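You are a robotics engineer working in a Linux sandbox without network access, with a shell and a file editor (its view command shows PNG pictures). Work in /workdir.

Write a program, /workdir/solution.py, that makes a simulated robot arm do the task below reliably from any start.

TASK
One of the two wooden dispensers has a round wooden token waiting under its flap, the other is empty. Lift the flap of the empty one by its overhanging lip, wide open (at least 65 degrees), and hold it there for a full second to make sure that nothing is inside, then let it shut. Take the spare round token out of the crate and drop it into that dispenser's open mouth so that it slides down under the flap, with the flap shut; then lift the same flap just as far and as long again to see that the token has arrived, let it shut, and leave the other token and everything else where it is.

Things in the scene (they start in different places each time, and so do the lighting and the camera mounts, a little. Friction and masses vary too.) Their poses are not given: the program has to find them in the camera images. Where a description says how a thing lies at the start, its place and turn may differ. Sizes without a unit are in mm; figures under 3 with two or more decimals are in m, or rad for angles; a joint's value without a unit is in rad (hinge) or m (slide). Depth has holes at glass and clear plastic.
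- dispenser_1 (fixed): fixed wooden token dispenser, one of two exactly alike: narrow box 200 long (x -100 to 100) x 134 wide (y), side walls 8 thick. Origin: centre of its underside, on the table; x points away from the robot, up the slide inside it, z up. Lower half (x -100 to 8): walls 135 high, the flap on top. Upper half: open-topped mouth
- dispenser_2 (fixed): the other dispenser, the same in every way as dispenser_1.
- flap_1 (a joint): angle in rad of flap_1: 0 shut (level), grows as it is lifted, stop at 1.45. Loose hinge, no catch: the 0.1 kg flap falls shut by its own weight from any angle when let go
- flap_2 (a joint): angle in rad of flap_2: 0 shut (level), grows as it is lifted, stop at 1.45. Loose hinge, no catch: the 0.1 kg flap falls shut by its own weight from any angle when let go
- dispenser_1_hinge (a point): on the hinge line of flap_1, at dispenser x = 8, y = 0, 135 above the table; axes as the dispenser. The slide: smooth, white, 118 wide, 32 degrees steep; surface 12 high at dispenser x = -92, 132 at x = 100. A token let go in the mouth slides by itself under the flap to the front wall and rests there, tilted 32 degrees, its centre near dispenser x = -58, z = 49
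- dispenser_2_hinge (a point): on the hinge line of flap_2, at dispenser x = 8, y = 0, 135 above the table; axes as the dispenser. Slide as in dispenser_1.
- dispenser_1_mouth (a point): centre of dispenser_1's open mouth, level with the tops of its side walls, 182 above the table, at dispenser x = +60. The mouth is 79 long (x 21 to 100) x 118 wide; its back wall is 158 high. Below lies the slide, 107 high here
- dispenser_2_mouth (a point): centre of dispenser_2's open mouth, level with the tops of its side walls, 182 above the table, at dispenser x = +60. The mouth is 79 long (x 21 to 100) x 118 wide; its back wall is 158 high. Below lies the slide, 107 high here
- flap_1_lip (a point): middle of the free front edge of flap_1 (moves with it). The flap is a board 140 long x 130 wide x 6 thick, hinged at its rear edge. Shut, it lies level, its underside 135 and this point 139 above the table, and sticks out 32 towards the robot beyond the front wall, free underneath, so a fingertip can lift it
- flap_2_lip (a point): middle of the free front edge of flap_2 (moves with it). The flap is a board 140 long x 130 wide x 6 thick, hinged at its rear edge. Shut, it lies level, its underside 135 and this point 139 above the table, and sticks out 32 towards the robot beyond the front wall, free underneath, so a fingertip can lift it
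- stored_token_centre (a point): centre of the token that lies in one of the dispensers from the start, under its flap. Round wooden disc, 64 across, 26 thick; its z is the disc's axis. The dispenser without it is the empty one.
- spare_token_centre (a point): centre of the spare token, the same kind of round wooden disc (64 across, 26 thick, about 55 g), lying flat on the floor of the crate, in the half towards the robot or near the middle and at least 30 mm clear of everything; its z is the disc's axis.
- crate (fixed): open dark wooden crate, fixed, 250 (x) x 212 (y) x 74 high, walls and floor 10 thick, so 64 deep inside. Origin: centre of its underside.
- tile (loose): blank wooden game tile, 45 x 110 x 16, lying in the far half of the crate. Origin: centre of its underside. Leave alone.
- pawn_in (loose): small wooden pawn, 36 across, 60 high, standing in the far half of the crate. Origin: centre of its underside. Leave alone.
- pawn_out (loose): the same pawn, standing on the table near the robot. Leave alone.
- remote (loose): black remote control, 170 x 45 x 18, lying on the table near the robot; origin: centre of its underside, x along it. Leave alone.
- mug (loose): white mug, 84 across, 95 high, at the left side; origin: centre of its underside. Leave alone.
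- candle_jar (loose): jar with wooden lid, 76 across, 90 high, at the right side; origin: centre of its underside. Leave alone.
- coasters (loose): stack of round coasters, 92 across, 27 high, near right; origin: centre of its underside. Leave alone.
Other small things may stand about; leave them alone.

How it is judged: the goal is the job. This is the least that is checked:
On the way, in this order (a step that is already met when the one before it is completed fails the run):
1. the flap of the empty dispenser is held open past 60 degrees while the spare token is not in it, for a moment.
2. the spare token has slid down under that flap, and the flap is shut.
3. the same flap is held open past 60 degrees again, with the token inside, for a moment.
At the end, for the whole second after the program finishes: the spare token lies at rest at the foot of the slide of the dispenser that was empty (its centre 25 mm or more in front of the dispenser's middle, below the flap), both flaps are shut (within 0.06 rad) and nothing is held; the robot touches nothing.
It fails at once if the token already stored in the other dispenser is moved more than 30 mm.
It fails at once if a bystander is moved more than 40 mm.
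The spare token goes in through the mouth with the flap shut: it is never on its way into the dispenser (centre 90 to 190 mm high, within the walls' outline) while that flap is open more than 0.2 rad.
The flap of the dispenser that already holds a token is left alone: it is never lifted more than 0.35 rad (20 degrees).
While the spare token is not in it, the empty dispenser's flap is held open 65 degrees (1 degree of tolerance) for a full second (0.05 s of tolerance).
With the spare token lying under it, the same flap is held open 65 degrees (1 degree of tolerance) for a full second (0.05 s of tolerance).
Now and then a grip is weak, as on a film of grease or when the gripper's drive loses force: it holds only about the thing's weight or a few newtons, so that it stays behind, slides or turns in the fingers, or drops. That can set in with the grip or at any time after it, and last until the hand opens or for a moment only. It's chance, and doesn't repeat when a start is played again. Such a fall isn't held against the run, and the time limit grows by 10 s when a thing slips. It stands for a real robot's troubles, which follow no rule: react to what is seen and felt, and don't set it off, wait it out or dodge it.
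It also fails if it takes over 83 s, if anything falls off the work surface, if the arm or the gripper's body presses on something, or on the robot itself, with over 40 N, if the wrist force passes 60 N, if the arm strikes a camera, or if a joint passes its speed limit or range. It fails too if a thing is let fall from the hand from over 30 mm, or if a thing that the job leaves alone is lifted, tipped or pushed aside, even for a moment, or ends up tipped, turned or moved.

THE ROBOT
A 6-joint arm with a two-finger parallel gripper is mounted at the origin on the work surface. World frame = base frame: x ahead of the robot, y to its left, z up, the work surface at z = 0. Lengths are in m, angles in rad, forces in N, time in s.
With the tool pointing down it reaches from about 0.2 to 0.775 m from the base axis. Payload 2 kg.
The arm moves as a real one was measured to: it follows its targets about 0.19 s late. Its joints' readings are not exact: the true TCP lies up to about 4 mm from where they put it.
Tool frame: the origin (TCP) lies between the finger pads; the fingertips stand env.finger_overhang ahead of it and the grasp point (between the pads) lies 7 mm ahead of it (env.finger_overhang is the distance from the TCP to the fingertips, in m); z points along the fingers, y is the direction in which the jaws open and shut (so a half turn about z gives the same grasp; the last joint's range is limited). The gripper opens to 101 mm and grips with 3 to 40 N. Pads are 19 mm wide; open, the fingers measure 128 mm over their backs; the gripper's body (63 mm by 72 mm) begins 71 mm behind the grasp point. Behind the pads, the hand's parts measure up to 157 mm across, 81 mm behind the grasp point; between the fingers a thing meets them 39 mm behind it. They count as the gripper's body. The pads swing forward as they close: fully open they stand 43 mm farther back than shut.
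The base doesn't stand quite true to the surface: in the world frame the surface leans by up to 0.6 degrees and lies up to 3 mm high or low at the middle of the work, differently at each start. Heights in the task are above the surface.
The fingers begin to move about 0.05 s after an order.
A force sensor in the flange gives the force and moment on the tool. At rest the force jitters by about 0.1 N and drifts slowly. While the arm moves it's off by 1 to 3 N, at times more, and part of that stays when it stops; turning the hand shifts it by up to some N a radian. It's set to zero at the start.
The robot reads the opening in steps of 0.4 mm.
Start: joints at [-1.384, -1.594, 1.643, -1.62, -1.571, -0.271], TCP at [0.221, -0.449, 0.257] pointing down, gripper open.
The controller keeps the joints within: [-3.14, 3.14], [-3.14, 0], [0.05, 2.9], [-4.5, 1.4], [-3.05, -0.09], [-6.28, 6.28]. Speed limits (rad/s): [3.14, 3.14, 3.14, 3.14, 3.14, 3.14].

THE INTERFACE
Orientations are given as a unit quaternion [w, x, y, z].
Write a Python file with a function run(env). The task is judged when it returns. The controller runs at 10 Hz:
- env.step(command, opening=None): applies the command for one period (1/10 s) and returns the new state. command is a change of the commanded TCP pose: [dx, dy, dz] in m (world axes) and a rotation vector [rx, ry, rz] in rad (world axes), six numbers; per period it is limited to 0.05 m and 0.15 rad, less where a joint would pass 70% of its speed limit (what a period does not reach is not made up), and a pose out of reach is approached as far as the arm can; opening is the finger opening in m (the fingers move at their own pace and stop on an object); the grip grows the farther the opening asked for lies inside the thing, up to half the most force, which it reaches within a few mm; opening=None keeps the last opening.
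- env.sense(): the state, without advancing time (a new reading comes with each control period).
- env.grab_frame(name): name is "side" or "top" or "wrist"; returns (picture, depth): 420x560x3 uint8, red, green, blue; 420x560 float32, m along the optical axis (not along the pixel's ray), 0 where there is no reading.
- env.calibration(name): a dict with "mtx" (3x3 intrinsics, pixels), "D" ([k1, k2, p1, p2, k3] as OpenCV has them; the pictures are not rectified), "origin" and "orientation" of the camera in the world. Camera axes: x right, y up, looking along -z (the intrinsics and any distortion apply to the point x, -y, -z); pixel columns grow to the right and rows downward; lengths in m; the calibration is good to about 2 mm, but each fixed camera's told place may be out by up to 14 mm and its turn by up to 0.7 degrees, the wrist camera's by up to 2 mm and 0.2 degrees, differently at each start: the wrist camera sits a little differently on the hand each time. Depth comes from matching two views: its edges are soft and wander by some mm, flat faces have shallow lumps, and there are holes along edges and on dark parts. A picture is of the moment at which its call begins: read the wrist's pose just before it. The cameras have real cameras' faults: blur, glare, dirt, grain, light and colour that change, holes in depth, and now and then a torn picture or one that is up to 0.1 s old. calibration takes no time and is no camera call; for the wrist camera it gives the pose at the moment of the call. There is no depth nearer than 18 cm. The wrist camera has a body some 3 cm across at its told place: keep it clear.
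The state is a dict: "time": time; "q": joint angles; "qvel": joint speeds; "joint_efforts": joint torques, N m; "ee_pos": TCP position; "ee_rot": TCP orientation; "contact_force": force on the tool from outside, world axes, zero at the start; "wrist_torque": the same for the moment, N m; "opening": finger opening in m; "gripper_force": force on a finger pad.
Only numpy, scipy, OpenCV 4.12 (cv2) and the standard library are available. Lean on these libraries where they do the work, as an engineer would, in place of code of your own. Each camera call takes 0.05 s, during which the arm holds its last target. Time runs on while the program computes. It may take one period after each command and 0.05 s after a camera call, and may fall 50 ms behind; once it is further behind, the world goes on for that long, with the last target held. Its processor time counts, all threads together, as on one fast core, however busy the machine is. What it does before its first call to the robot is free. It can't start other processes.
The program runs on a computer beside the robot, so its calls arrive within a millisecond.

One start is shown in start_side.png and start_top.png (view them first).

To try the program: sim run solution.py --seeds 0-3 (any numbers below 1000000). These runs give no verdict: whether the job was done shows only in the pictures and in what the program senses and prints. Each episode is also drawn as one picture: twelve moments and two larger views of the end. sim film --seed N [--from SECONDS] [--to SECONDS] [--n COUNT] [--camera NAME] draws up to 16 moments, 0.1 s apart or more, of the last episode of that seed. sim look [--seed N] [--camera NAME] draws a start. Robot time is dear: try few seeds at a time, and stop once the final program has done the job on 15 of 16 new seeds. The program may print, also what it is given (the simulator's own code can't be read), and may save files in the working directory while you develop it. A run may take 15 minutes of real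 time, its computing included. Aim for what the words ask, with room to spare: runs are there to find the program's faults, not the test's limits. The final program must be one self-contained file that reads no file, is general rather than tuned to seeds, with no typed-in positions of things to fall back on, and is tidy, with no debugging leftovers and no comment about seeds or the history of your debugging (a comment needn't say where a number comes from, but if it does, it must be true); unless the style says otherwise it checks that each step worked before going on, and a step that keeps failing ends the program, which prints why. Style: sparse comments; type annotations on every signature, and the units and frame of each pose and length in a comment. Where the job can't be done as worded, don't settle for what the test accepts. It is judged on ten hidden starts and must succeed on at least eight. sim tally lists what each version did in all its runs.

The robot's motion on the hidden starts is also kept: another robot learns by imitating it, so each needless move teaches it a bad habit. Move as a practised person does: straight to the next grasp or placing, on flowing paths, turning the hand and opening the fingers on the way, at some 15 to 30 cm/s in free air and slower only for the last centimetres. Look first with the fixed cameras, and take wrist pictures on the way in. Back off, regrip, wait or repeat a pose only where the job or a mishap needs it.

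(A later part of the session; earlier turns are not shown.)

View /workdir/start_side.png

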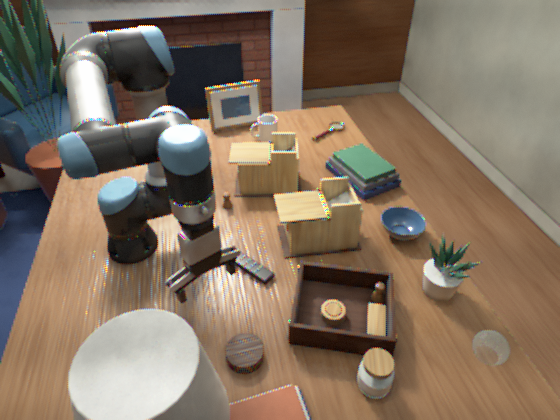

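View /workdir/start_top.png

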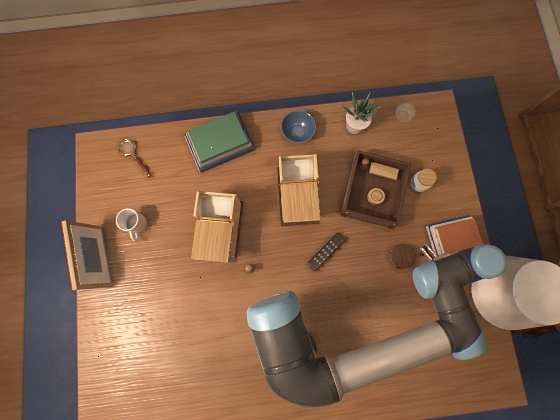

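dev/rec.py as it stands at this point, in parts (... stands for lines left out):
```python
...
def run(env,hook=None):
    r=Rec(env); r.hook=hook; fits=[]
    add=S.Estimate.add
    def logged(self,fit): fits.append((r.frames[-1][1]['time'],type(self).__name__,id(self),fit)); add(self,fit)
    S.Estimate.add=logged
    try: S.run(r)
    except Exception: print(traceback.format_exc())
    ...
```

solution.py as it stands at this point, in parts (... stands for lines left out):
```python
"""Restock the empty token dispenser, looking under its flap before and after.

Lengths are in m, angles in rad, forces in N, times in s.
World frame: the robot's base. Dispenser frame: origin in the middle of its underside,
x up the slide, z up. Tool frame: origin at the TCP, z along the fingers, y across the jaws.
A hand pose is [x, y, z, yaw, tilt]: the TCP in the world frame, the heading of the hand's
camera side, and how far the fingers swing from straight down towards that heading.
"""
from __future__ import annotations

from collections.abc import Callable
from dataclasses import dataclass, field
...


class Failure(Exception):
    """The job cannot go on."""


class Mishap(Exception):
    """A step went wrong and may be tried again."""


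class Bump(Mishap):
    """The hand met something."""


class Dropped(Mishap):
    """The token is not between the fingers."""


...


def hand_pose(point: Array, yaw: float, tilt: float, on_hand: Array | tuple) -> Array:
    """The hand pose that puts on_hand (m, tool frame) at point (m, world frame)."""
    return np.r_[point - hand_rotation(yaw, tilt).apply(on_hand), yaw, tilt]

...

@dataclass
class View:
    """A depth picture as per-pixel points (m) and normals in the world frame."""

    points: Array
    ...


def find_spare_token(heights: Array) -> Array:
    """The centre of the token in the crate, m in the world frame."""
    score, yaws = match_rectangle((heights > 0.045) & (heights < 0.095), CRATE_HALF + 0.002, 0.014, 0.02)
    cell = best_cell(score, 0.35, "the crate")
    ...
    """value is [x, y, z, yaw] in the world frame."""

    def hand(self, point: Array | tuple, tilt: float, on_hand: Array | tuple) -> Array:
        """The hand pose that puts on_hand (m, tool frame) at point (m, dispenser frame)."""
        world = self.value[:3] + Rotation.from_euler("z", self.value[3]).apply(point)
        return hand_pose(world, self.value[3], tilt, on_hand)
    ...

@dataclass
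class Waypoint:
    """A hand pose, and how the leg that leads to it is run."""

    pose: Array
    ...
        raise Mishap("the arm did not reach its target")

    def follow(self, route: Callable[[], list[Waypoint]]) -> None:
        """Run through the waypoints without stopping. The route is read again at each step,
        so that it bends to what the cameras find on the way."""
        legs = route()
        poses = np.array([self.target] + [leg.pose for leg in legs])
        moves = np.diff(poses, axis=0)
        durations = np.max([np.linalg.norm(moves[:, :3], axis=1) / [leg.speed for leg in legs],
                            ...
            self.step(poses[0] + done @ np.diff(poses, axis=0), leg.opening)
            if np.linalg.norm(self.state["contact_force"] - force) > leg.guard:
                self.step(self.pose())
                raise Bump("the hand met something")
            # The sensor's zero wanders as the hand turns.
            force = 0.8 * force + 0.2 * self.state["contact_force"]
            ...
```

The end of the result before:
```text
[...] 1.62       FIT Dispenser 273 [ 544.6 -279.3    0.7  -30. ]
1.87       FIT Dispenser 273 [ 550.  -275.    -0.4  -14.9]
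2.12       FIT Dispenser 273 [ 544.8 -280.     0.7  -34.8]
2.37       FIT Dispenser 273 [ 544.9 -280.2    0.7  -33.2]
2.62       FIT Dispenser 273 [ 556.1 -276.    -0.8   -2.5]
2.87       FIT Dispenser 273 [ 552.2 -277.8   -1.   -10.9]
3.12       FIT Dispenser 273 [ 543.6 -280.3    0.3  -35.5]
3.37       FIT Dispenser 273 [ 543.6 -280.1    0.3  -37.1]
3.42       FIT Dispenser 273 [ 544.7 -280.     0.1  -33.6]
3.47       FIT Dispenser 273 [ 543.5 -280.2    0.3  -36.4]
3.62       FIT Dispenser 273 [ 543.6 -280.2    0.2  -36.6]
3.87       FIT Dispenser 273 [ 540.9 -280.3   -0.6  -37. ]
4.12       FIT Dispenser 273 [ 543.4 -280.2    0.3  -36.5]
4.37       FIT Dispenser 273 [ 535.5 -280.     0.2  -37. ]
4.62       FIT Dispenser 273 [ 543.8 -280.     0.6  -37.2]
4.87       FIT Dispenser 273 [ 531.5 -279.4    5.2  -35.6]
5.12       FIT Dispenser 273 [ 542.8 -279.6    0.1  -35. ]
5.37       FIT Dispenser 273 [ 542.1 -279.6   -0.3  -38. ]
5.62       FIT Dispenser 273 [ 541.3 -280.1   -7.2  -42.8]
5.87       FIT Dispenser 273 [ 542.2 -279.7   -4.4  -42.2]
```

```bash
cd /workdir; cp solution.py dev/v1.py; cat > solution.py <<'E'
"""Restock the empty token dispenser, looking under its flap before and after.

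Lengths are in m, angles in rad, forces in N, times in s.
World frame: the robot's base.
Dispenser frame: origin in the middle of its underside, x up the slide, z up.
Tool frame: origin at the TCP, x towards the wrist camera, y across the jaws, z along the fingers.
A hand pose is [x, y, z, yaw, tilt] in the world frame: the TCP, the heading of tool x, and
how far the fingers swing from straight down towards that heading.
A dispenser pose is [x, y, z, yaw] and a token pose is [centre, unit axis], both in the world frame.
"""
from collections.abc import Callable
from typing import Any, NamedTuple

import cv2
import numpy as np
from scipy.optimize import least_squares
from scipy.spatial.transform import Rotation

Array = np.ndarray

PERIOD = 0.1  # s
TRIES = 4
FAST, BRISK, GENTLE, SLOW = 0.26, 0.17, 0.09, 0.06  # m/s
TURN_RATE = 0.9  # rad/s
TOUCH, BUMP, FIRM_GRIP = 5.0, 12.0, 8.0  # N

# Token and crate, m.
TOKEN_RADIUS, TOKEN_THICKNESS = 0.032, 0.026
CRATE_HALF, CRATE_WALL = np.array([0.125, 0.106]), 0.010

# Dispenser, m in the dispenser frame.
HINGE = np.array([0.008, 0.0, 0.135])
FLAP_LENGTH, FLAP_TOP = 0.140, 0.142
SLIDE_FOOT = np.array([-0.092, 0.0, 0.012])
SLIDE_NORMAL = np.array([-np.sin(np.radians(32)), 0.0, np.cos(np.radians(32))])
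# The faces that are fitted: outward normal, a corner, the opposite corner.
FACES = np.array([
    [(0, 0, 1), (-0.132, -0.065, FLAP_TOP), (0.0, 0.065, FLAP_TOP)],
    [SLIDE_NORMAL, (0.0, -0.059, 0.0695), (0.100, 0.059, 0.132)],
    [(-1, 0, 0), (-0.132, -0.065, 0.136), (-0.132, 0.065, FLAP_TOP)],
    [(0, 1, 0), (-0.132, 0.065, 0.136), (0.0, 0.065, FLAP_TOP)],
    [(0, -1, 0), (-0.132, -0.065, 0.136), (0.0, -0.065, FLAP_TOP)],
    [(0, 1, 0), (-0.100, 0.067, 0.080), (0.100, 0.067, 0.135)],
    [(0, -1, 0), (-0.100, -0.067, 0.080), (0.100, -0.067, 0.135)],
    [(0, -1, 0), (0.013, 0.059, 0.080), (0.100, 0.059, 0.182)],
    [(0, 1, 0), (0.013, -0.059, 0.080), (0.100, -0.059, 0.182)],
    [(-1, 0, 0), (0.100, -0.059, 0.132), (0.100, 0.059, 0.158)],
    [(1, 0, 0), (0.108, -0.067, 0.080), (0.108, 0.067, 0.158)],
])

# Hand, m in the tool frame.
CAMERA = np.array([0.086, 0.004, -0.151])
WRIST_CENTRE = np.array([0.0, 0.0, -0.311])
PAD_HALF_WIDTH = 0.0095
GRIP_DEPTH = 0.0155  # fingertips below the token's top: shallow, so the knuckles stay above the mouth
# Jaw openings, m.
OPEN_FLAP, OPEN_GRASP, OPEN_GRIP, OPEN_RELEASE, OPEN_LOST = 0.050, 0.080, 0.054, 0.074, 0.058

# Room for the wrist centre, m in the world frame: from the base axis, and from the shoulder.
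SHOULDER = np.array([0.0, 0.0, 0.1625])
WRIST_NEAREST, WRIST_FARTHEST = 0.225, 0.880
TRAVEL_HEIGHT, CARRY_HEIGHT, LOOKOUT_HEIGHT = 0.215, 0.235, 0.320  # m, world z of the TCP

# Views down the slide, best first, then for less reach: camera x, z (m, dispenser frame), hand tilt.
PEEKS = np.linspace((0.210, 0.320, np.radians(-12)), (0.195, 0.330, np.radians(-2)), 8)
# The middle of the token's underside when it is let go, m in the dispenser frame.
RELEASE = np.array([0.0625, 0.0, 0.1315])
# (flap angle in degrees, reach of the fingertips past the lip in m). At low angles the reach only
# shrinks: fingers moving towards the hinge would lock on the lip by friction.
RAISING = [(0, 0.030), (10, 0.027), (20, 0.024), (32, 0.021), (46, 0.019), (60, 0.020), (74, 0.022)]
LOWERING = [(60, 0.022), (46, 0.022), (32, 0.020), (20, 0.017), (10, 0.014), (0, 0.010)]
FLAP_HOLD = 1.1  # s

# The cells of the height map: x, y in m, world frame.
CELL = 0.004
GRID = np.stack(np.mgrid[0.1:0.95:CELL, -0.7:0.7:CELL], -1)


class Failure(Exception):
    """The job cannot go on."""


class Mishap(Exception):
    """A step went wrong and may be tried again."""


class Bump(Mishap):
    """The hand met something."""


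class Dropped(Mishap):
    """The token is not between the fingers."""


# Geometry

def from_quat(wxyz: Array) -> Rotation:
    return Rotation.from_quat(wxyz, scalar_first=True)


def hand_rotation(yaw: float, tilt: float) -> Rotation:
    return Rotation.from_euler("ZYX", [yaw, -tilt, np.pi])


def hand_pose(point: Array, yaw: float, tilt: float, on_hand: Array | tuple) -> Array:
    """The hand pose that puts on_hand (m, tool frame) at point (m, world frame)."""
    return np.r_[point - hand_rotation(yaw, tilt).apply(on_hand), yaw, tilt]


def drawn_back(pose: Array, distance: float) -> Array:
    """The hand pose moved back along its fingers by distance (m)."""
    return hand_pose(pose[:3], *pose[3:], (0, 0, distance))


def at_height(pose: Array, z: float) -> Array:
    """The hand pose drawn back along its fingers until the TCP is at world z (m)."""
    return drawn_back(pose, (z - pose[2]) / np.cos(pose[4]))


def wrist_centre(pose: Array) -> Array:
    """Where the arm's wrist is for a hand pose, m in the world frame."""
    return pose[:3] + hand_rotation(*pose[3:]).apply(WRIST_CENTRE)


def overreach(pose: Array) -> float:
    """How far (m) a hand pose lies beyond comfortable reach; 0 if within it."""
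    return max(float(np.linalg.norm(wrist_centre(pose) - SHOULDER)) - WRIST_FARTHEST, 0.0)


def tip_reach(opening: float) -> float:
    """Tool z (m) of the fingertips: they ride on 55 mm links and draw back as the jaws open."""
    return float(np.sqrt(0.055**2 - (opening / 2 + 0.0034) ** 2) - 0.033)


def token_in_hand(below_top: float) -> tuple[float, float, float]:
    """The point of the held token's axis that lies below_top (m) under its top, m in the tool frame."""
    return 0.0, 0.0, tip_reach(2 * TOKEN_RADIUS) - GRIP_DEPTH + below_top


def to_local(points: Array, pose: Array) -> Array:
    """World points (m) in the frame whose world pose is [x, y, z, yaw]."""
    return (points - pose[:3]) @ Rotation.from_euler("z", pose[3]).as_matrix()


def box_distance(points: Array, low: Array, high: Array) -> Array:
    return np.linalg.norm(points - np.clip(points, low, high), axis=-1)


# Cameras

class View(NamedTuple):
    """A depth picture as per-pixel points (m) and normals in the world frame."""

    points: Array
    normals: Array
    valid: Array
    solid: Array  # valid, and not a stray reading on a depth edge


class Camera:
    def __init__(self, env: Any, name: str, stride: int) -> None:
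        self.env, self.name, self.stride = env, name, stride
        lens = env.calibration(name)
        pixels = np.stack(np.meshgrid(np.arange(0.0, 560, stride), np.arange(0.0, 420, stride)), -1)
        xy = cv2.undistortPoints(pixels.reshape(-1, 1, 2), lens["mtx"], lens["D"]).reshape(pixels.shape)
        self.rays = np.dstack([xy[..., 0], -xy[..., 1], -np.ones(xy.shape[:2])]).astype(np.float32)

    def look(self) -> View:
        mount = self.env.calibration(self.name)
        raw = self.env.grab_frame(self.name)[1]
        depth = np.ascontiguousarray(cv2.medianBlur(raw, 3)[::self.stride, ::self.stride])
        to_world = np.c_[from_quat(mount["orientation"]).as_matrix(), mount["origin"]]
        points = cv2.transform(self.rays * depth[..., None], to_world)
        normals = np.cross(cv2.Sobel(points, -1, 0, 1, ksize=5), cv2.Sobel(points, -1, 1, 0, ksize=5))
        normals /= np.linalg.norm(normals, axis=-1, keepdims=True) + 1e-12
        step = cv2.morphologyEx(depth, cv2.MORPH_GRADIENT, np.ones((3, 3)))
        return View(points, normals, depth > 0, (depth > 0) & (step < 0.06 * depth))


def grow(mask: Array, size: int) -> Array:
    return cv2.dilate(mask.astype(np.uint8), np.ones((size, size), np.uint8)) > 0


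# The scene from above

def cells_of(points: Array) -> tuple[Array, Array]:
    """GRID indices of world points (m); those outside it go to its border."""
    cells = np.clip(np.round((points[..., :2] - GRID[0, 0]) / CELL), 0, np.array(GRID.shape[:2]) - 1)
    return cells[..., 0].astype(int), cells[..., 1].astype(int)


def survey(top: Camera) -> Array:
    """Heights (m) above the table in each cell of GRID."""
    maps = []
    for _ in range(3):
        view = top.look()
        points = view.points[view.valid]
        heights = np.full(GRID.shape[:2], -1.0, np.float32)
        np.maximum.at(heights, cells_of(points), points[:, 2])
        maps.append(np.where(heights > -1, heights, cv2.dilate(heights, np.ones((3, 3)))))
    heights = np.median(maps, axis=0)
    basis = np.dstack([GRID, np.ones(heights.shape)])
    table = np.median(heights[np.abs(heights) < 0.05])
    for band in (0.02, 0.01, 0.006):
        bare = np.abs(heights - table) < band
        table = basis @ np.linalg.lstsq(basis[bare], heights[bare], rcond=None)[0]
    return np.maximum(heights - table, 0.0).astype(np.float32)


def match_rectangle(mask: Array, half: Array, band: float, margin: float) -> tuple[Array, Array]:
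    """Per cell, the best score (up to 1) and its world yaw for a rectangle of half sizes half (m).

    The mask should be set in a band (m) inside the outline, and clear for a margin (m) beside that.
    """
    offsets = np.dstack([*np.mgrid[-48:49, -48:49] * CELL, np.zeros((97, 97))])
    yaws = np.radians(np.arange(-75, 76, 3))
    scores = []
    for yaw in yaws:
        depth = (half - np.abs(to_local(offsets, np.array([0, 0, 0, yaw]))[..., :2])).min(-1)
        inside = (depth > 0) & (depth < band)
        beside = (depth > -margin) & (depth < band + margin) & ~inside
        kernel = (inside / inside.sum() - beside / beside.sum()).astype(np.float32)
        scores.append(cv2.filter2D(mask.astype(np.float32), -1, kernel, borderType=cv2.BORDER_CONSTANT))
    return np.max(scores, axis=0), yaws[np.argmax(scores, axis=0)]


def match_token(relief: Array) -> Array:
    """Per cell, how far a token-sized disc of the relief stands above the ring round it."""
    radius = np.hypot(*np.mgrid[-13:14, -13:14]) * CELL
    disc, ring = radius < TOKEN_RADIUS, (radius > TOKEN_RADIUS) & (radius < 1.5 * TOKEN_RADIUS)
    return cv2.filter2D(relief.astype(np.float32), -1, disc / disc.sum() - ring / ring.sum())


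def best_cell(score: Array) -> tuple[int, ...]:
    return np.unravel_index(np.argmax(score), score.shape)


def find_dispensers(heights: Array) -> list[Array]:
    """Both dispensers' poses, from right to left."""
    score, yaws = match_rectangle((heights > 0.08) & (heights < 0.21), np.array([0.122, 0.070]), 0.1, 0.016)
    poses = []
    for _ in range(2):
        cell = best_cell(score)
        if score[cell] < 0.55:
            raise Failure("the top camera does not show two dispensers")
        yaw = yaws[cell]
        # The lip puts the middle of the outline 12 mm in front of the origin.
        poses.append(np.r_[GRID[cell] + 0.012 * np.array([np.cos(yaw), np.sin(yaw)]), 0.0, yaw])
        score[np.linalg.norm(GRID - GRID[cell], axis=-1) < 0.12] = 0
    return sorted(poses, key=lambda pose: pose[1])


def find_spare_token(heights: Array) -> Array:
    """The centre of the token in the crate, m in the world frame."""
    score, yaws = match_rectangle((heights > 0.045) & (heights < 0.095), CRATE_HALF + 0.002, 0.014, 0.02)
    crate = best_cell(score)
    in_crate = to_local(np.dstack([GRID, heights]), np.r_[GRID[crate], 0.0, yaws[crate]])
    inside = (np.abs(in_crate[..., :2]) < CRATE_HALF - CRATE_WALL - TOKEN_RADIUS).all(-1)
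    rise = match_token(np.minimum(heights, CRATE_WALL + TOKEN_THICKNESS + 0.004)) * inside
    if score[crate] < 0.3 or rise.max() < 0.4 * TOKEN_THICKNESS:
        raise Failure("the top camera does not show a crate with a token in it")
    return np.r_[GRID[best_cell(rise)], CRATE_WALL + TOKEN_THICKNESS / 2]


def find_stray_token(heights: Array, background: Array) -> Array | None:
    """Where something token-sized has appeared in the height map, m in the world frame."""
    arm = grow(heights > 0.2, 11)
    score = match_token((heights > background + 0.012) & ~arm)
    cell = best_cell(score)
    return np.r_[GRID[cell], heights[cell]] if score[cell] > 0.3 else None


# The dispensers from the wrist

def flap_outline(view: View, local: Array, top: float) -> tuple[Array, Array]:
    """World points (m) and outward normals along the flap's free edges.

    local holds the view's points and top the flap's z, both in m in the dispenser frame.
    """
    level = view.valid & (np.abs(local[..., 2] - top) < 0.004) & (local[..., 0] < -0.015)
    edge = level & grow(~level, 3) & grow(view.valid & (local[..., 2] < top - 0.02), 5)
    weight = level.astype(np.float32)
    inner = cv2.blur(view.points * weight[..., None], (9, 9))[edge] / cv2.blur(weight, (9, 9))[edge, None]
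    outward = (view.points[edge] - inner) * [1, 1, 0]
    outward /= np.linalg.norm(outward, axis=1, keepdims=True) + 1e-9
    # Depth stops about a millimetre short of an edge.
    return view.points[edge] + 0.001 * outward, outward


def fit_dispenser(view: View, guess: Array) -> Array | None:
    """The dispenser pose near guess by a point-to-plane fit; None if the view does not pin it down."""
    local = to_local(view.points, guess)
    near = view.solid & (np.abs(local - [-0.012, 0, 0.135]) < [0.16, 0.11, 0.06]).all(-1)
    if near.sum() < 500:
        return None
    level = near & (view.normals[..., 2] > 0.95)
    flap = level & (np.abs(local - [-0.06, 0, FLAP_TOP]) < [0.06, 0.06, 0.025]).all(-1)
    samples = []
    for mask, most in ((level, 200), (near & ~level, 700)):
        every = mask.sum() // most + 1
        samples.append((view.points[mask][::every], view.normals[mask][::every]))
    if flap.sum() > 200:
        samples.append(flap_outline(view, local, np.median(local[flap, 2])))
    points, normals = (np.vstack(part) for part in zip(*samples))

    pose = guess.copy()
    for gate in (0.04, 0.03, 0.015, 0.008, 0.004, 0.003):
        local = to_local(points, pose)
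        off_plane = local @ FACES[:, 0].T - (FACES[:, 0] * FACES[:, 1]).sum(1)
        distance = np.maximum(box_distance(local[:, None], FACES[:, 1], FACES[:, 2]), np.abs(off_plane))
        distance[to_local(normals, pose * [0, 0, 0, 1]) @ FACES[:, 0].T < 0.92] = np.inf
        used = distance.min(1) < gate
        face = distance[used].argmin(1)
        jacobian = np.c_[FACES[face, 0], np.cross(local[used], FACES[face, 0])[:, 2]]
        information = jacobian.T @ jacobian + np.diag([1, 1, 1, 0.01])
        change = np.linalg.solve(information, jacobian.T @ off_plane[used, face])
        pose += np.r_[Rotation.from_euler("z", pose[3]).apply(change[:3]), change[3]]
    pinned = (np.diag(np.linalg.inv(information)) < [0.04, 0.04, 0.04, 12]).all()
    return pose if pinned else None


def holds_token(view: View, pose: Array) -> bool | None:
    """Whether a token lies at the foot of the dispenser at pose; None if the view can't tell."""
    local = to_local(view.points[view.solid], pose)
    x, y, above = local[:, 0], local[:, 1], (local - SLIDE_FOOT) @ SLIDE_NORMAL
    raised = (x > -0.085) & (x < -0.022) & (np.abs(y) < 0.05) & (above > 0.008) & (above < 0.032)
    bare = (x > -0.075) & (x < -0.040) & (np.abs(above) < 0.005)
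    # A token is wide enough to cover some of the slide's middle, wherever it lies.
    clear = np.histogram(y[bare], bins=4, range=(-0.02, 0.02))[0].min() >= 3
    token = raised.sum() >= 40
    return None if clear == token else bool(token)


def flap_is_shut(view: View, pose: Array) -> bool:
    local = to_local(view.points[view.solid], pose)
    front = (np.abs(local - [-0.105, 0, 0.2]) < [0.02, 0.055, 0.075]).all(1)
    return bool(front.sum() > 200 and abs(np.median(local[front, 2]) - FLAP_TOP) < 0.004)


# The token from the wrist

def token_distance(token: Array, points: Array) -> Array:
    """Signed distance (m) of world points from the surface of the token at a pose."""
    offset = points - token[:3]
    along = offset @ token[3:] / np.linalg.norm(token[3:])
    across = np.sqrt(np.maximum((offset**2).sum(1) - along**2, 0))
    out = np.c_[across - TOKEN_RADIUS, np.abs(along) - TOKEN_THICKNESS / 2]
    return np.linalg.norm(np.maximum(out, 0), axis=1) + np.minimum(out.max(1), 0)


def fit_token(view: View, guess: Array) -> Array | None:
    """The token pose near guess; None if what lies there is not the token."""
    near = view.solid & (np.linalg.norm(view.points - guess[:3], axis=-1) < 0.075)
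    points, normals = view.points[near].astype(float), view.normals[near]
    token = guess
    for radius in (0.05, 0.042):
        offset = points - token[:3]
        distance = np.linalg.norm(offset, axis=1)
        # The token's faces look away from its centre; the floor and walls round it do not.
        own = points[(distance < radius) & ((offset * normals).sum(1) > 0.25 * distance)]
        if len(own) < 120:
            return None
        own = own[::len(own) // 300 + 1]
        fit = least_squares(token_distance, token, args=(own,), loss="soft_l1", f_scale=0.001,
                            x_scale=[0.03, 0.03, 0.03, 1, 1, 1], max_nfev=15)
        token = np.r_[fit.x[:3], fit.x[3:] / np.linalg.norm(fit.x[3:])]
    whole = np.linalg.eigvalsh(np.cov(own.T))[-1] > (0.4 * TOKEN_RADIUS) ** 2
    return token if whole and np.mean(np.abs(fit.fun) < 0.002) > 0.85 else None


def spot_token(view: View, new: Array) -> Array | None:
    """The token pose among the pixels that are marked as new to the scene."""
    _, labels, stats, _ = cv2.connectedComponentsWithStats(new.astype(np.uint8))
    for label in 1 + np.argsort(-stats[1:, cv2.CC_STAT_AREA])[:3]:
        points, normals = view.points[labels == label], view.normals[labels == label]
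        if len(points) < 100 or np.ptp(points, axis=0).max() > 2.6 * TOKEN_RADIUS:
            continue
        centre = np.mean(points - normals * TOKEN_THICKNESS / 2, axis=0)
        # The axis is the commonest normal if a face shows most, and the rarest if the rim does.
        for axis in np.linalg.eigh(normals.T @ normals)[1].T[::-1]:
            token = fit_token(view, np.r_[centre, axis])
            if token is not None:
                return np.r_[token[:3], np.copysign(1, token[5]) * token[3:]]
    return None


def clearance(pose: Array, obstacles: Array) -> float:
    """The least gap (m) between world points and the open hand coming in along its fingers to pose."""
    local = hand_rotation(*pose[3:]).inv().apply(obstacles - pose[:3])
    local[:, 1] = np.abs(local[:, 1])
    jaw, tip = OPEN_GRASP / 2, tip_reach(2 * TOKEN_RADIUS)
    boxes = np.array([
        [(-0.010, TOKEN_RADIUS, -1), (0.010, jaw + 0.0135, tip)],  # fingers
        [(-0.011, 0, -1), (0.011, jaw + 0.028, tip - 0.048)],  # knuckles
        [(-0.032, 0, -1), (0.032, 0.040, -0.064)],  # body
        [(0, 0, -1), CAMERA + 0.02],  # camera
    ])
    return float(box_distance(local[:, None], boxes[:, 0], boxes[:, 1]).min(initial=1.0))


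def grasp_pose(token: Array, yaw: float, tilt: float) -> Array:
    return hand_pose(token[:3], yaw, tilt, token_in_hand(TOKEN_THICKNESS / 2))


def token_tilt(token: Array, yaw: float) -> float:
    """The hand tilt that points the fingers along the token's axis."""
    return float(np.arctan2(-token[3:5] @ [np.cos(yaw), np.sin(yaw)], token[5]))


def choose_grasp(token: Array, obstacles: Array, yaw: float) -> tuple[float, float]:
    """The hand yaw, near the given one, and tilt that take the token by its rim clear of the world points."""
    options = []
    for heading in yaw + np.radians(np.arange(-90, 91, 5)):
        skew = abs(token[3:5] @ [-np.sin(heading), np.cos(heading)])
        tilt = token_tilt(token, heading)
        for lean in (0.0, np.clip(tilt, -0.6, 0.6)) if abs(tilt) > 0.15 else (0.0,):
            pose = grasp_pose(token, heading, lean)
            room = clearance(pose, obstacles)
            if skew < 0.3 and room > 0 and not overreach(pose):
                cost = 0.005 * abs(heading - yaw) + 0.004 * abs(tilt - lean) + 0.03 * max(skew - 0.05, 0)
                options.append((min(room, 0.009) - cost, heading, lean))
    if not options:
        raise Failure("the token lies where the fingers cannot take it")
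    return max(options)[1:]


class Estimate:
    """A pose that is refined from wrist pictures taken on the move."""

    def __init__(self, pose: Array) -> None:
        self.pose = pose
        self.fits: list[Array] = []
        self.lags: list[Array] = []

    def add(self, fit: Array, lag: Array) -> None:
        """Take in a fit. If its picture was late, the true place is up to lag (m, world frame) from it."""
        self.fits.insert(0, fit)
        self.lags.insert(0, lag)
        fits, lags = np.array(self.fits), np.array(self.lags)
        gaps = fits[:, None, :3] - fits[:, :3]
        late = np.clip((gaps * lags).sum(-1) / ((lags**2).sum(-1) + 1e-9), 0, 1)
        recent = 0.8 ** np.arange(len(fits))
        same = recent * np.exp(-(gaps**2).sum(-1) / 0.002**2)
        explained = recent * np.exp(-((gaps - late[..., None] * lags) ** 2).sum(-1) / 0.003**2)
        self.pose = np.average(fits, axis=0, weights=same[(same + 2 * explained).sum(1).argmax()])

    def confirm(self) -> None:
        if sum(np.linalg.norm((fit - self.pose)[:3]) < 0.004 for fit in self.fits) < 2:
            raise Mishap("the wrist pictures do not agree on where the hand should go")


class Dispenser(Estimate):
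    def __init__(self, pose: Array) -> None:
        super().__init__(pose)
        self.mapped = pose.copy()
        self.seen_shut = False

    def hand(self, point: Array | tuple, tilt: float, on_hand: Array | tuple) -> Array:
        """The hand pose that puts on_hand (m, tool frame) at point (m, dispenser frame)."""
        world = self.pose[:3] + Rotation.from_euler("z", self.pose[3]).apply(point)
        return hand_pose(world, self.pose[3], tilt, on_hand)

    def peek_pose(self) -> Array:
        return min((self.hand((x, 0, z), tilt, CAMERA) for x, z, tilt in PEEKS), key=overreach)

    def release_pose(self) -> Array:
        return self.hand(RELEASE, 0.0, token_in_hand(TOKEN_THICKNESS))


class FlapMoves:
    """The hand's ways under a dispenser's lip, up with the flap and down again."""

    def __init__(self, dispenser: Dispenser) -> None:
        self.dispenser = dispenser
        # As flat a hand as leaves the wrist clear of the robot's base.
        for self.tilt in np.radians(np.arange(40, 21, -1)):
            if np.hypot(*wrist_centre(self.standoff())[:2]) > WRIST_NEAREST:
                break

    def fingers_at(self, point: Array | tuple) -> Array:
        """The hand pose with the fingertips' upper edge at point (m, dispenser frame)."""
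        return self.dispenser.hand(point, self.tilt, (PAD_HALF_WIDTH, 0, tip_reach(OPEN_FLAP)))

    def standoff(self, z: float = TRAVEL_HEIGHT) -> Array:
        """The hand pose with the fingertips in front of the lip at dispenser z (m)."""
        return self.fingers_at((-0.160, 0, z))

    def support(self, degrees: float, reach: float) -> Array:
        """The fingertips' place (m, dispenser frame): the lip rides on the fingers, then their tips push."""
        angle = np.radians(degrees)
        slope = max(angle, np.pi / 2 - self.tilt)
        lip = HINGE + FLAP_LENGTH * np.array([-np.cos(angle), 0, np.sin(angle)])
        return lip + reach * np.array([np.cos(slope), 0, -np.sin(slope)])

    def raising(self, watch: Callable[[], None]) -> list["Waypoint"]:
        contact = self.support(*RAISING[0])
        return [
            Waypoint(self.standoff(), FAST, 0.8, watch=watch),
            Waypoint(self.fingers_at(contact - [0.035, 0, 0.008]), BRISK, 0.4, OPEN_FLAP, watch),
            Waypoint(self.fingers_at(contact - [0, 0, 0.019]), GENTLE, 0.25, watch=self.dispenser.confirm),
            Waypoint(self.fingers_at(contact), SLOW),
            *(Waypoint(self.fingers_at(self.support(*stage)), BRISK) for stage in RAISING[1:]),
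        ]

    def lowering(self) -> list["Waypoint"]:
        shut = self.support(*LOWERING[-1])
        return [
            *(Waypoint(self.fingers_at(self.support(*stage)), BRISK) for stage in LOWERING[:-1]),
            Waypoint(self.fingers_at(shut), GENTLE),
            Waypoint(self.fingers_at(shut - [0.005, 0, 0.009]), SLOW),
            Waypoint(self.standoff(0.122), 0.12, 0.4),
        ]


# Motion

class Waypoint(NamedTuple):
    """A hand pose, and how the leg that leads to it is run."""

    pose: Array
    speed: float  # m/s
    blend: float = 0.3  # s taken to round the corner at the pose, or to stop there
    opening: float | None = None  # m
    watch: Callable[[], None] | None = None  # called at each step of the leg
    guard: float = BUMP  # N


Route = Callable[[], list[Waypoint]]


def eased_ramp(times: Array, blend: float) -> Array:
    """max(times, 0) with its corner rounded over blend (s)."""
    part = np.clip(times / blend + 0.5, 0, 1)
    return blend * (part**3 - part**4 / 2) + np.maximum(times - blend / 2, 0)


class Arm:
    def __init__(self, env: Any) -> None:
        self.env = env
        self.state = self.before = env.sense()
        self.target = self.pose()
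        self.holding = False

    def pose(self) -> Array:
        yaw, pitch, _ = from_quat(self.state["ee_rot"]).as_euler("ZYX")
        return np.r_[self.state["ee_pos"], yaw, -pitch]

    def lag(self, point: Array) -> Array:
        """Where a world point (m) fixed to the hand was a period ago, less where it is now."""
        turn = from_quat(self.before["ee_rot"]) * from_quat(self.state["ee_rot"]).inv()
        return self.before["ee_pos"] + turn.apply(point - self.state["ee_pos"]) - point

    def step(self, target: Array | None = None, opening: float | None = None) -> None:
        target = self.target if target is None else target
        turn = hand_rotation(*target[3:]) * hand_rotation(*self.target[3:]).inv()
        self.before = self.state
        self.state = self.env.step(np.r_[target[:3] - self.target[:3], turn.as_rotvec()], opening)
        self.target = target
        if self.holding and self.state["opening"] < OPEN_LOST:
            self.holding = False
            raise Dropped("the token slipped from the fingers")

    def settle(self, within: float) -> bool:
        """Wait until the TCP is within a distance (m) of its target; False if it stops short."""
        for _ in range(10):
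            if np.linalg.norm(self.state["ee_pos"] - self.target[:3]) < within:
                return True
            self.step()
        self.target = self.pose()
        return False

    def follow(self, route: Route) -> None:
        """Run through the waypoints without stopping.

        The route is read again at each step, so that it bends to what the camera finds on the way.
        """
        legs = route()
        poses = np.array([self.target] + [leg.pose for leg in legs])
        moves = np.diff(poses, axis=0)
        durations = np.max([np.linalg.norm(moves[:, :3], axis=1) / [leg.speed for leg in legs],
                            np.linalg.norm(moves[:, 3:], axis=1) / TURN_RATE,
                            np.full(len(legs), PERIOD)], axis=0)
        blends = [0.4] + [leg.blend for leg in legs]
        corners = blends[0] / 2 + np.r_[0, np.cumsum(durations)]
        times = np.arange(PERIOD, corners[-1] + blends[-1] / 2 + PERIOD / 2, PERIOD)
        ramps = np.array([eased_ramp(times - corner, blend) for corner, blend in zip(corners, blends)])
        progress = np.clip(-np.diff(ramps, axis=0).T / durations, 0, 1)
        progress[-1] = 1
        zero = self.state["contact_force"]
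        for time, done in zip(times, progress):
            leg = legs[np.searchsorted(corners[1:-1], time)]
            poses[1:] += 0.4 * (np.array([waypoint.pose for waypoint in route()]) - poses[1:])
            self.step(poses[0] + done @ np.diff(poses, axis=0), leg.opening)
            force = self.state["contact_force"] - zero
            if np.linalg.norm(force) > leg.guard:
                self.step(self.pose())
                raise Bump("the hand met something")
            # The sensor's zero wanders as the hand turns.
            zero = zero + 0.25 * force
            if leg.watch:
                leg.watch()

    def withdraw(self, distance: float) -> None:
        """Back out along the fingers by distance (m)."""
        goal = drawn_back(self.target, distance)
        self.follow(lambda: [Waypoint(goal, BRISK, guard=4 * BUMP)])

    def grip(self) -> None:
        for _ in range(TRIES):
            for _ in range(5):
                self.step(opening=OPEN_GRIP)
                if self.state["opening"] < OPEN_LOST:
                    raise Dropped("the fingers closed on nothing")
                if self.state["gripper_force"] > FIRM_GRIP and self.state["opening"] < 2 * TOKEN_RADIUS + 0.003:
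                    self.holding = True
                    return
            print("The grip feels weak; gripping again.")
            for _ in range(3):
                self.step(opening=OPEN_GRASP)
        raise Mishap("the grip stays weak")

    def let_go(self) -> None:
        self.holding = False
        self.step(opening=OPEN_RELEASE)


# The job

class Job:
    def __init__(self, env: Any) -> None:
        self.arm = Arm(env)
        self.top, self.wrist = Camera(env, "top", 1), Camera(env, "wrist", 2)
        self.last_picture = -np.inf  # s
        self.heights = survey(self.top)
        self.dispensers = [Dispenser(pose) for pose in find_dispensers(self.heights)]
        self.spare = find_spare_token(self.heights)  # m, world frame as the top camera has it
        self.heights[np.linalg.norm(GRID - self.spare[:2], axis=-1) < TOKEN_RADIUS + 0.014] = CRATE_WALL
        self.background = cv2.dilate(cv2.medianBlur(self.heights, 3), np.ones((5, 5)))
        self.map_error = np.zeros(3)  # m, world frame: the wrist camera's places less the top camera's

    def glance(self, at: Array, within: float) -> View | None:
        """A wrist picture, if one is due and the TCP is horizontally within (m) of the world point at."""
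        now, distance = self.arm.state["time"], np.hypot(*(self.arm.state["ee_pos"] - at[:3])[:2])
        if now - self.last_picture < 1.8 * PERIOD or distance > within:
            return None
        self.last_picture = now
        return self.wrist.look()

    def measure(self, dispenser: Dispenser, view: View | None) -> Array | None:
        """Refine the dispenser from a view; returns the pose that this view alone gives."""
        fit = fit_dispenser(view, dispenser.pose) if view else None
        if fit is not None:
            dispenser.add(fit, self.arm.lag(fit[:3] + [0, 0, FLAP_TOP]))
            dispenser.seen_shut |= flap_is_shut(view, fit)
            self.map_error = (dispenser.pose - dispenser.mapped)[:3]
        return fit

    def track(self, dispenser: Dispenser) -> None:
        self.measure(dispenser, self.glance(dispenser.pose, 0.22))

    def loose_token(self, view: View) -> Array | None:
        """The pose of the spare token, if the view shows it."""
        mapped = view.points - self.map_error
        return spot_token(view, view.solid & (mapped[..., 2] > self.background[cells_of(mapped)] + 0.010))

    def peek(self, dispenser: Dispenser) -> bool | None:
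        """Look down the slide through the mouth: whether a token is there, None if that can't be seen."""
        verdicts: list[bool | None] = [None]

        def judge(view: View | None) -> None:
            fit = self.measure(dispenser, view)
            if fit is not None:
                verdicts.append(holds_token(view, fit))

        self.arm.follow(lambda: [
            Waypoint(dispenser.peek_pose(), FAST, 0.8, watch=lambda: judge(self.glance(dispenser.pose, 0.22)))])
        self.arm.settle(0.005)
        for _ in range(2 * TRIES):
            judge(self.wrist.look())
            if verdicts[-1] is not None and verdicts[-1] == verdicts[-2]:
                return verdicts[-1]
        return None

    def find_empty(self) -> Dispenser:
        order = sorted(self.dispensers, key=lambda dispenser: overreach(dispenser.peek_pose()))
        for dispenser, other in (order, order[::-1]):
            full = self.peek(dispenser)
            if not other.fits:
                other.pose[:3] += self.map_error
            if full is not None:
                return other if full else dispenser
        raise Failure("cannot see down either slide to tell which dispenser is empty")

    def look_under_flap(self, flap: FlapMoves, lead: Route, watch: Callable[[], None]) -> bool:
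        """Lift the flap, hold it open and tell whether a token is inside. The flap is left up."""
        for _ in range(TRIES):
            try:
                self.arm.follow(lambda: lead() + flap.raising(watch))
                flap.dispenser.seen_shut = False
                if not self.arm.settle(0.006):
                    raise Mishap("the hand stopped short with the flap")
                until = self.arm.state["time"] + FLAP_HOLD
                verdicts = []
                while self.arm.state["time"] < until:
                    self.arm.step()
                    if len(verdicts) < 4:
                        verdicts.append(holds_token(self.wrist.look(), flap.dispenser.pose))
                # The slide's foot shows only while the flap rests on the fingers.
                if verdicts.count(True) == verdicts.count(False):
                    raise Mishap("the flap did not come up")
                return verdicts.count(True) > verdicts.count(False)
            except Dropped:
                raise
            except Mishap as mishap:
                print(f"Lifting the flap again: {mishap}.")
                self.arm.withdraw(0.05)
                lead = list
        raise Failure("the flap could not be lifted")

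    def pick(self, token: Estimate, yaw: float, tilt: float, lead: Route, height: float) -> None:
        """Take the token with the hand at yaw and tilt, coming in from world z = height (m)."""
        def track() -> None:
            view = self.glance(token.pose, 0.15)
            fit = fit_token(view, token.pose) if view else None
            if fit is not None:
                token.add(fit, self.arm.lag(fit[:3]))

        def route() -> list[Waypoint]:
            grasp = grasp_pose(token.pose, yaw, tilt)
            return lead() + [
                Waypoint(at_height(grasp, max(height, grasp[2] + 0.04)), FAST, 0.7, OPEN_GRASP, track),
                Waypoint(drawn_back(grasp, 0.03), 0.2, 0.4, OPEN_GRASP, track),
                Waypoint(grasp, GENTLE, watch=token.confirm)]

        self.arm.follow(route)
        if not self.arm.settle(0.004):
            raise Mishap("the hand stopped short of the token")
        self.arm.grip()

    def deliver(self, dispenser: Dispenser) -> None:
        """Carry the token into the mouth and let it go just above the slide."""
        lifted = at_height(self.arm.target, CARRY_HEIGHT)

        def confirm() -> None:
            dispenser.confirm()
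            if not dispenser.seen_shut:
                raise Mishap("the flap has not been seen shut")

        def route() -> list[Waypoint]:
            release = dispenser.release_pose()
            return [
                Waypoint(lifted, FAST, 0.8, guard=3 * BUMP),
                Waypoint(at_height(release, CARRY_HEIGHT), FAST, 0.6, watch=lambda: self.track(dispenser)),
                Waypoint(drawn_back(release, 0.03), BRISK, watch=lambda: self.track(dispenser)),
                Waypoint(release, SLOW, watch=confirm, guard=TOUCH)]

        try:
            self.arm.follow(route)
            if not self.arm.settle(0.002):
                raise Mishap("the hand stopped short of the slide")
        except (Bump, Dropped) as mishap:
            # A token that hangs low meets the slide early, and one that slips here falls in.
            if np.linalg.norm((self.arm.pose() - dispenser.release_pose())[:3]) > 0.022:
                raise
            print(f"Letting go in the mouth: {mishap}.")
        self.arm.let_go()

    def put_back(self, home: Array, tilt: float) -> None:
        """Set a badly held token down in the crate; home is the hand pose that first took it."""
        lifted = at_height(self.arm.target, CARRY_HEIGHT)
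        down = np.r_[home[:4], tilt]
        self.arm.follow(lambda: [
            Waypoint(lifted, BRISK, 0.5, guard=3 * BUMP),
            Waypoint(down + [0, 0, CARRY_HEIGHT - down[2], 0, 0], FAST, 0.6),
            Waypoint(down + [0, 0, 0.04, 0, 0], BRISK)])
        try:
            self.arm.follow(lambda: [Waypoint(down, SLOW / 2, guard=TOUCH)])
        except Bump:
            pass
        self.arm.let_go()
        self.arm.withdraw(0.07)

    def watch_token(self) -> tuple[Estimate, View] | None:
        """The token once it lies still under the wrist camera, and the view of it."""
        self.arm.settle(0.002)
        last, misses = None, 0
        for _ in range(15):
            view = self.wrist.look()
            pose = self.loose_token(view)
            if pose is not None and last is not None and np.linalg.norm((pose - last)[:3]) < 0.002:
                token = Estimate(pose)
                for _ in range(2):
                    token.add(pose, np.zeros(3))
                return token, view
            last, misses = pose, misses + (pose is None)
            if misses > 2:
                break
            self.arm.step()
        return None

    def search(self) -> tuple[Estimate, View] | None:
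        """Find a lost token: from here, from higher up and farther back, then with the top camera."""
        if found := self.watch_token():
            return found
        here = self.arm.target
        lookout = np.r_[here[:2] * (1 - 0.1 / np.hypot(*here[:2])), LOOKOUT_HEIGHT, here[3], 0.0]
        self.arm.follow(lambda: [Waypoint(at_height(here, max(here[2], TRAVEL_HEIGHT)), FAST, 0.5),
                                 Waypoint(lookout, FAST, 0.5, OPEN_GRASP)])
        if found := self.watch_token():
            return found
        place = find_stray_token(survey(self.top), self.background)
        if place is None:
            return None
        above = np.r_[(place + self.map_error)[:2], CARRY_HEIGHT, np.arctan2(place[1], place[0]), 0.0]
        if overreach(above) or np.hypot(*above[:2]) < WRIST_NEAREST:
            raise Failure("the token has rolled out of reach")
        self.arm.follow(lambda: [Waypoint(above, FAST, 0.6)])
        return self.watch_token()

    def recover(self, home: Array) -> bool:
        """Find the lost token and take it again; False if it is nowhere to be seen."""
        found = self.search()
        if not found:
            return False
        token, view = found
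        points = view.points[view.solid][::3]
        obstacles = points[(np.linalg.norm(points[:, :2] - token.pose[:2], axis=1) < 0.2)
                           & (token_distance(token.pose, points) > 0.005)]
        here = self.arm.target
        yaw, tilt = choose_grasp(token.pose, obstacles, np.clip(here[3], -1.0, 1.0))
        overhead = np.hypot(*(here - grasp_pose(token.pose, yaw, tilt))[:2]) < 0.02 and abs(yaw - here[3]) < 0.3
        if overhead and not tilt:
            self.pick(token, yaw, tilt, list, here[2])
        else:
            rise = [Waypoint(at_height(here, TRAVEL_HEIGHT), FAST, 0.5)] if here[2] < TRAVEL_HEIGHT else []
            self.pick(token, yaw, tilt, lambda: rise, TRAVEL_HEIGHT)
        askew = token_tilt(token.pose, yaw) - tilt
        if abs(askew) > 0.2:
            self.put_back(home, -np.copysign(0.6, askew) if abs(askew) > 0.9 else 0.0)
            raise Mishap("the token lay askew and has been laid flat")
        return True

    def run(self) -> None:
        dispenser = self.find_empty()
        flap = FlapMoves(dispenser)

        def track() -> None:
            self.track(dispenser)

        def track_and_check() -> None:
            view = self.glance(dispenser.pose, 0.22)
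            self.measure(dispenser, view)
            if view and self.loose_token(view) is not None:
                raise Dropped("the token has not gone down the slide")

        def leave_flap() -> list[Waypoint]:
            return flap.lowering() + [Waypoint(flap.standoff(), FAST, 0.6, watch=track)]

        def leave_mouth() -> list[Waypoint]:
            return [Waypoint(clear, BRISK, 0.5, guard=3 * BUMP)]

        if self.look_under_flap(flap, list, track):
            self.arm.follow(leave_flap)
            raise Failure("the dispenser that looked empty holds a token")

        token = Estimate(np.r_[self.spare + self.map_error, 0.0, 0.0, 1.0])
        around = np.linalg.norm(GRID - self.spare[:2], axis=-1) < 0.14
        obstacles = np.dstack([GRID, self.heights])[around & (self.heights > self.spare[2] + 0.004)]
        yaw, tilt = choose_grasp(token.pose, obstacles + self.map_error, dispenser.pose[3])
        for attempt in range(TRIES + 1):
            try:
                if attempt == 0:
                    self.pick(token, yaw, tilt, leave_flap, TRAVEL_HEIGHT)
                else:
                    if self.arm.holding:
                        self.put_back(grasp_pose(token.pose, yaw, tilt), 0.0)
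                    self.recover(grasp_pose(token.pose, yaw, tilt))
                if self.arm.holding:
                    self.deliver(dispenser)
                clear = at_height(self.arm.target, max(self.arm.target[2], TRAVEL_HEIGHT))
                arrived = self.look_under_flap(flap, leave_mouth, track_and_check)
                self.arm.follow(lambda: flap.lowering() + [Waypoint(flap.standoff(0.18), BRISK, 0.4)])
                if arrived:
                    break
                print("Trying again: the token is not under the flap.")
            except Mishap as mishap:
                print(f"Trying again: {mishap}.")
        else:
            raise Failure("the token could not be brought into the dispenser")

        self.arm.settle(0.003)
        if not any(flap_is_shut(self.wrist.look(), dispenser.pose) for _ in range(TRIES)):
            raise Failure("the flap has not shut")
        print("Done: the token lies in the dispenser that was empty, and its flap is shut.")


def run(env: Any) -> None:
    try:
        Job(env).run()
    except (Failure, Mishap) as reason:
        print(f"Stopped: {reason}.")
E
python3 - <<'E'
s=open('/workdir/dev/rec.py').read()
s=s.replace("def logged(self,fit):","def logged(self,fit,lag):").replace("add(self,fit)\n","add(self,fit,lag); fits.append((r.frames[-1][1]['time']+.001,'   EST',id(self),self.pose.copy()))\n")
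open('/workdir/dev/rec.py','w').write(s)
E
cat > dev/kin.py <<'E'
# kinematic dry run of the routes over wide layouts: joint speeds, folding, stretch
import sys; sys.path[:0]=['.','dev']
import numpy as np, solution as S
from scipy.spatial.transform import Rotation as R
np.set_printoptions(precision=2,suppress=True,linewidth=200)
def ik(pose):
    W=S.wrist_centre(pose); Rm=S.hand_rotation(*pose[3:]).as_matrix(); z=Rm[:,2]
    r=np.hypot(*W[:2]); q1=np.arctan2(W[1],W[0])-np.arcsin(.1333/r)
    e=np.array([np.cos(q1),np.sin(q1),0]); n=np.array([-np.sin(q1),np.cos(q1),0])
    a=np.cross(z,n); a/=np.linalg.norm(a)
    w1=W-.0997*a; x,y=w1@e,w1[2]-.1625; D=np.hypot(x,y)
    q3=np.arccos(np.clip((D*D-.425**2-.3922**2)/(2*.425*.3922),-1,1))
    q2=-(np.arctan2(y,x)+np.arctan2(.3922*np.sin(q3),.425+.3922*np.cos(q3)))
    q4=-np.pi/2-np.arctan2(a[2],a@e)-q2-q3; q5=-np.arccos(z@n); q6=-np.arctan2(np.cross(a,Rm[:,0])@-z,a@Rm[:,0])
    return np.array([q1,q2,q3,q4,q5,q6])
class Env:
    def __init__(s): s.p=np.array([.221,-.4485,.257]); s.r=S.from_quat([0,.8491,-.5282,0]); s.t=0; s.log=[]
    def sense(s): return dict(time=s.t,ee_pos=s.p.copy(),ee_rot=s.r.as_quat(scalar_first=True),contact_force=np.zeros(3),opening=.064)
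    def step(s,c,o=None):
        s.p=s.p+c[:3]; s.r=R.from_rotvec(c[3:])*s.r; s.t+=.1; y,p,_=s.r.as_euler('ZYX'); s.log.append(np.r_[s.p,y,-p]); return s.sense()
rng=np.random.default_rng(0); res=[]
print(ik(S.Arm(Env()).pose()))
for k in range(150):
    az=np.array([rng.uniform(-.62,-.33),rng.uniform(-.12,.18),rng.uniform(.33,.62)]); r=rng.uniform(.5,.69,3); o=rng.permutation(3)
    P=[np.array([r[i]*np.cos(az[i]),r[i]*np.sin(az[i]),0,az[i]/2+rng.uniform(-.45,.45)]) for i in range(3)]
    D=[S.Dispenser(P[i]) for i in sorted(o[:2])]; d=D[rng.integers(2)]; d.confirm=lambda:None
    pk=sorted(D,key=lambda d:S.overreach(d.peek_pose()))[0]; e=Env(); a=S.Arm(e); W=S.Waypoint; f=S.FlapMoves(d); marks=[]
    g=S.grasp_pose(np.r_[P[o[2]][:2]*.95,.023],d.pose[3]+rng.uniform(-.7,.7),0); rel=d.release_pose()
    for rt in ([W(pk.peek_pose(),S.FAST,.8)],f.raising(None),f.lowering()+[W(f.standoff(),S.FAST,.6),W(S.at_height(g,.215),S.FAST,.7),W(g,.2)],
        [W(S.at_height(g,.235),S.FAST,.8),W(S.at_height(rel,.235),S.FAST,.6),W(rel,.1)],[W(S.at_height(rel,.215),S.BRISK,.5)]+f.raising(None)):
        a.follow(lambda:rt); marks.append(len(e.log))
    Q=np.array([ik(p) for p in e.log]); V=np.abs(np.diff(Q,axis=0))*10; i=np.unravel_index(V.argmax(),V.shape)
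    res.append((V.max(),i[1],np.searchsorted(marks,i[0]),Q[:,2].min(),Q[:,2].max(),Q[:,1].min(),np.degrees(f.tilt),np.hypot(*d.pose[:2]),S.overreach(pk.peek_pose())))
res=np.array(res); print('vmax joint phase q3min q3max q2min tilt r over'); print(res[np.argsort(-res[:,0])[:12]]); print(res.min(0),res.max(0),np.median(res,0),sep='\n')
E
python3 dev/kin.py
```

```text
[-1.38 -1.59  1.64 -1.62 -1.57 -0.27]
vmax joint phase q3min q3max q2min tilt r over
[[ 2.44  5.    2.    1.27  2.6  -2.31 40.    0.52  0.  ]
 [ 2.32  2.    1.    0.56  2.59 -2.02 40.    0.65  0.  ]
 [ 2.3   2.    1.    0.57  2.6  -2.05 40.    0.65  0.  ]
 [ 2.28  2.    1.    0.58  2.6  -2.1  40.    0.65  0.  ]
 [ 2.27  2.    1.    0.55  2.55 -1.99 40.    0.67  0.  ]
 [ 2.24  2.    1.    0.58  2.57 -2.09 40.    0.66  0.  ]
 [ 2.23  2.    1.    0.61  2.59 -2.07 40.    0.65  0.  ]
 [ 2.22  2.    1.    0.58  2.53 -1.94 40.    0.67  0.  ]
 [ 2.21  2.    1.    0.58  2.54 -1.96 40.    0.67  0.  ]
 [ 2.21  2.    1.    0.56  2.48 -1.9  40.    0.67  0.  ]
 [ 2.18  2.    1.    0.58  2.52 -1.95 40.    0.68  0.  ]
 [ 2.18  2.    1.    0.58  2.45 -1.87 40.    0.66  0.  ]]
[ 1.12  0.    1.    0.55  2.16 -2.45 22.    0.5   0.  ]
[ 2.44  5.    4.    1.35  2.72 -1.78 40.    0.69  0.  ]
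[ 1.6   2.    1.    0.94  2.6  -2.17 40.    0.6   0.  ]
```

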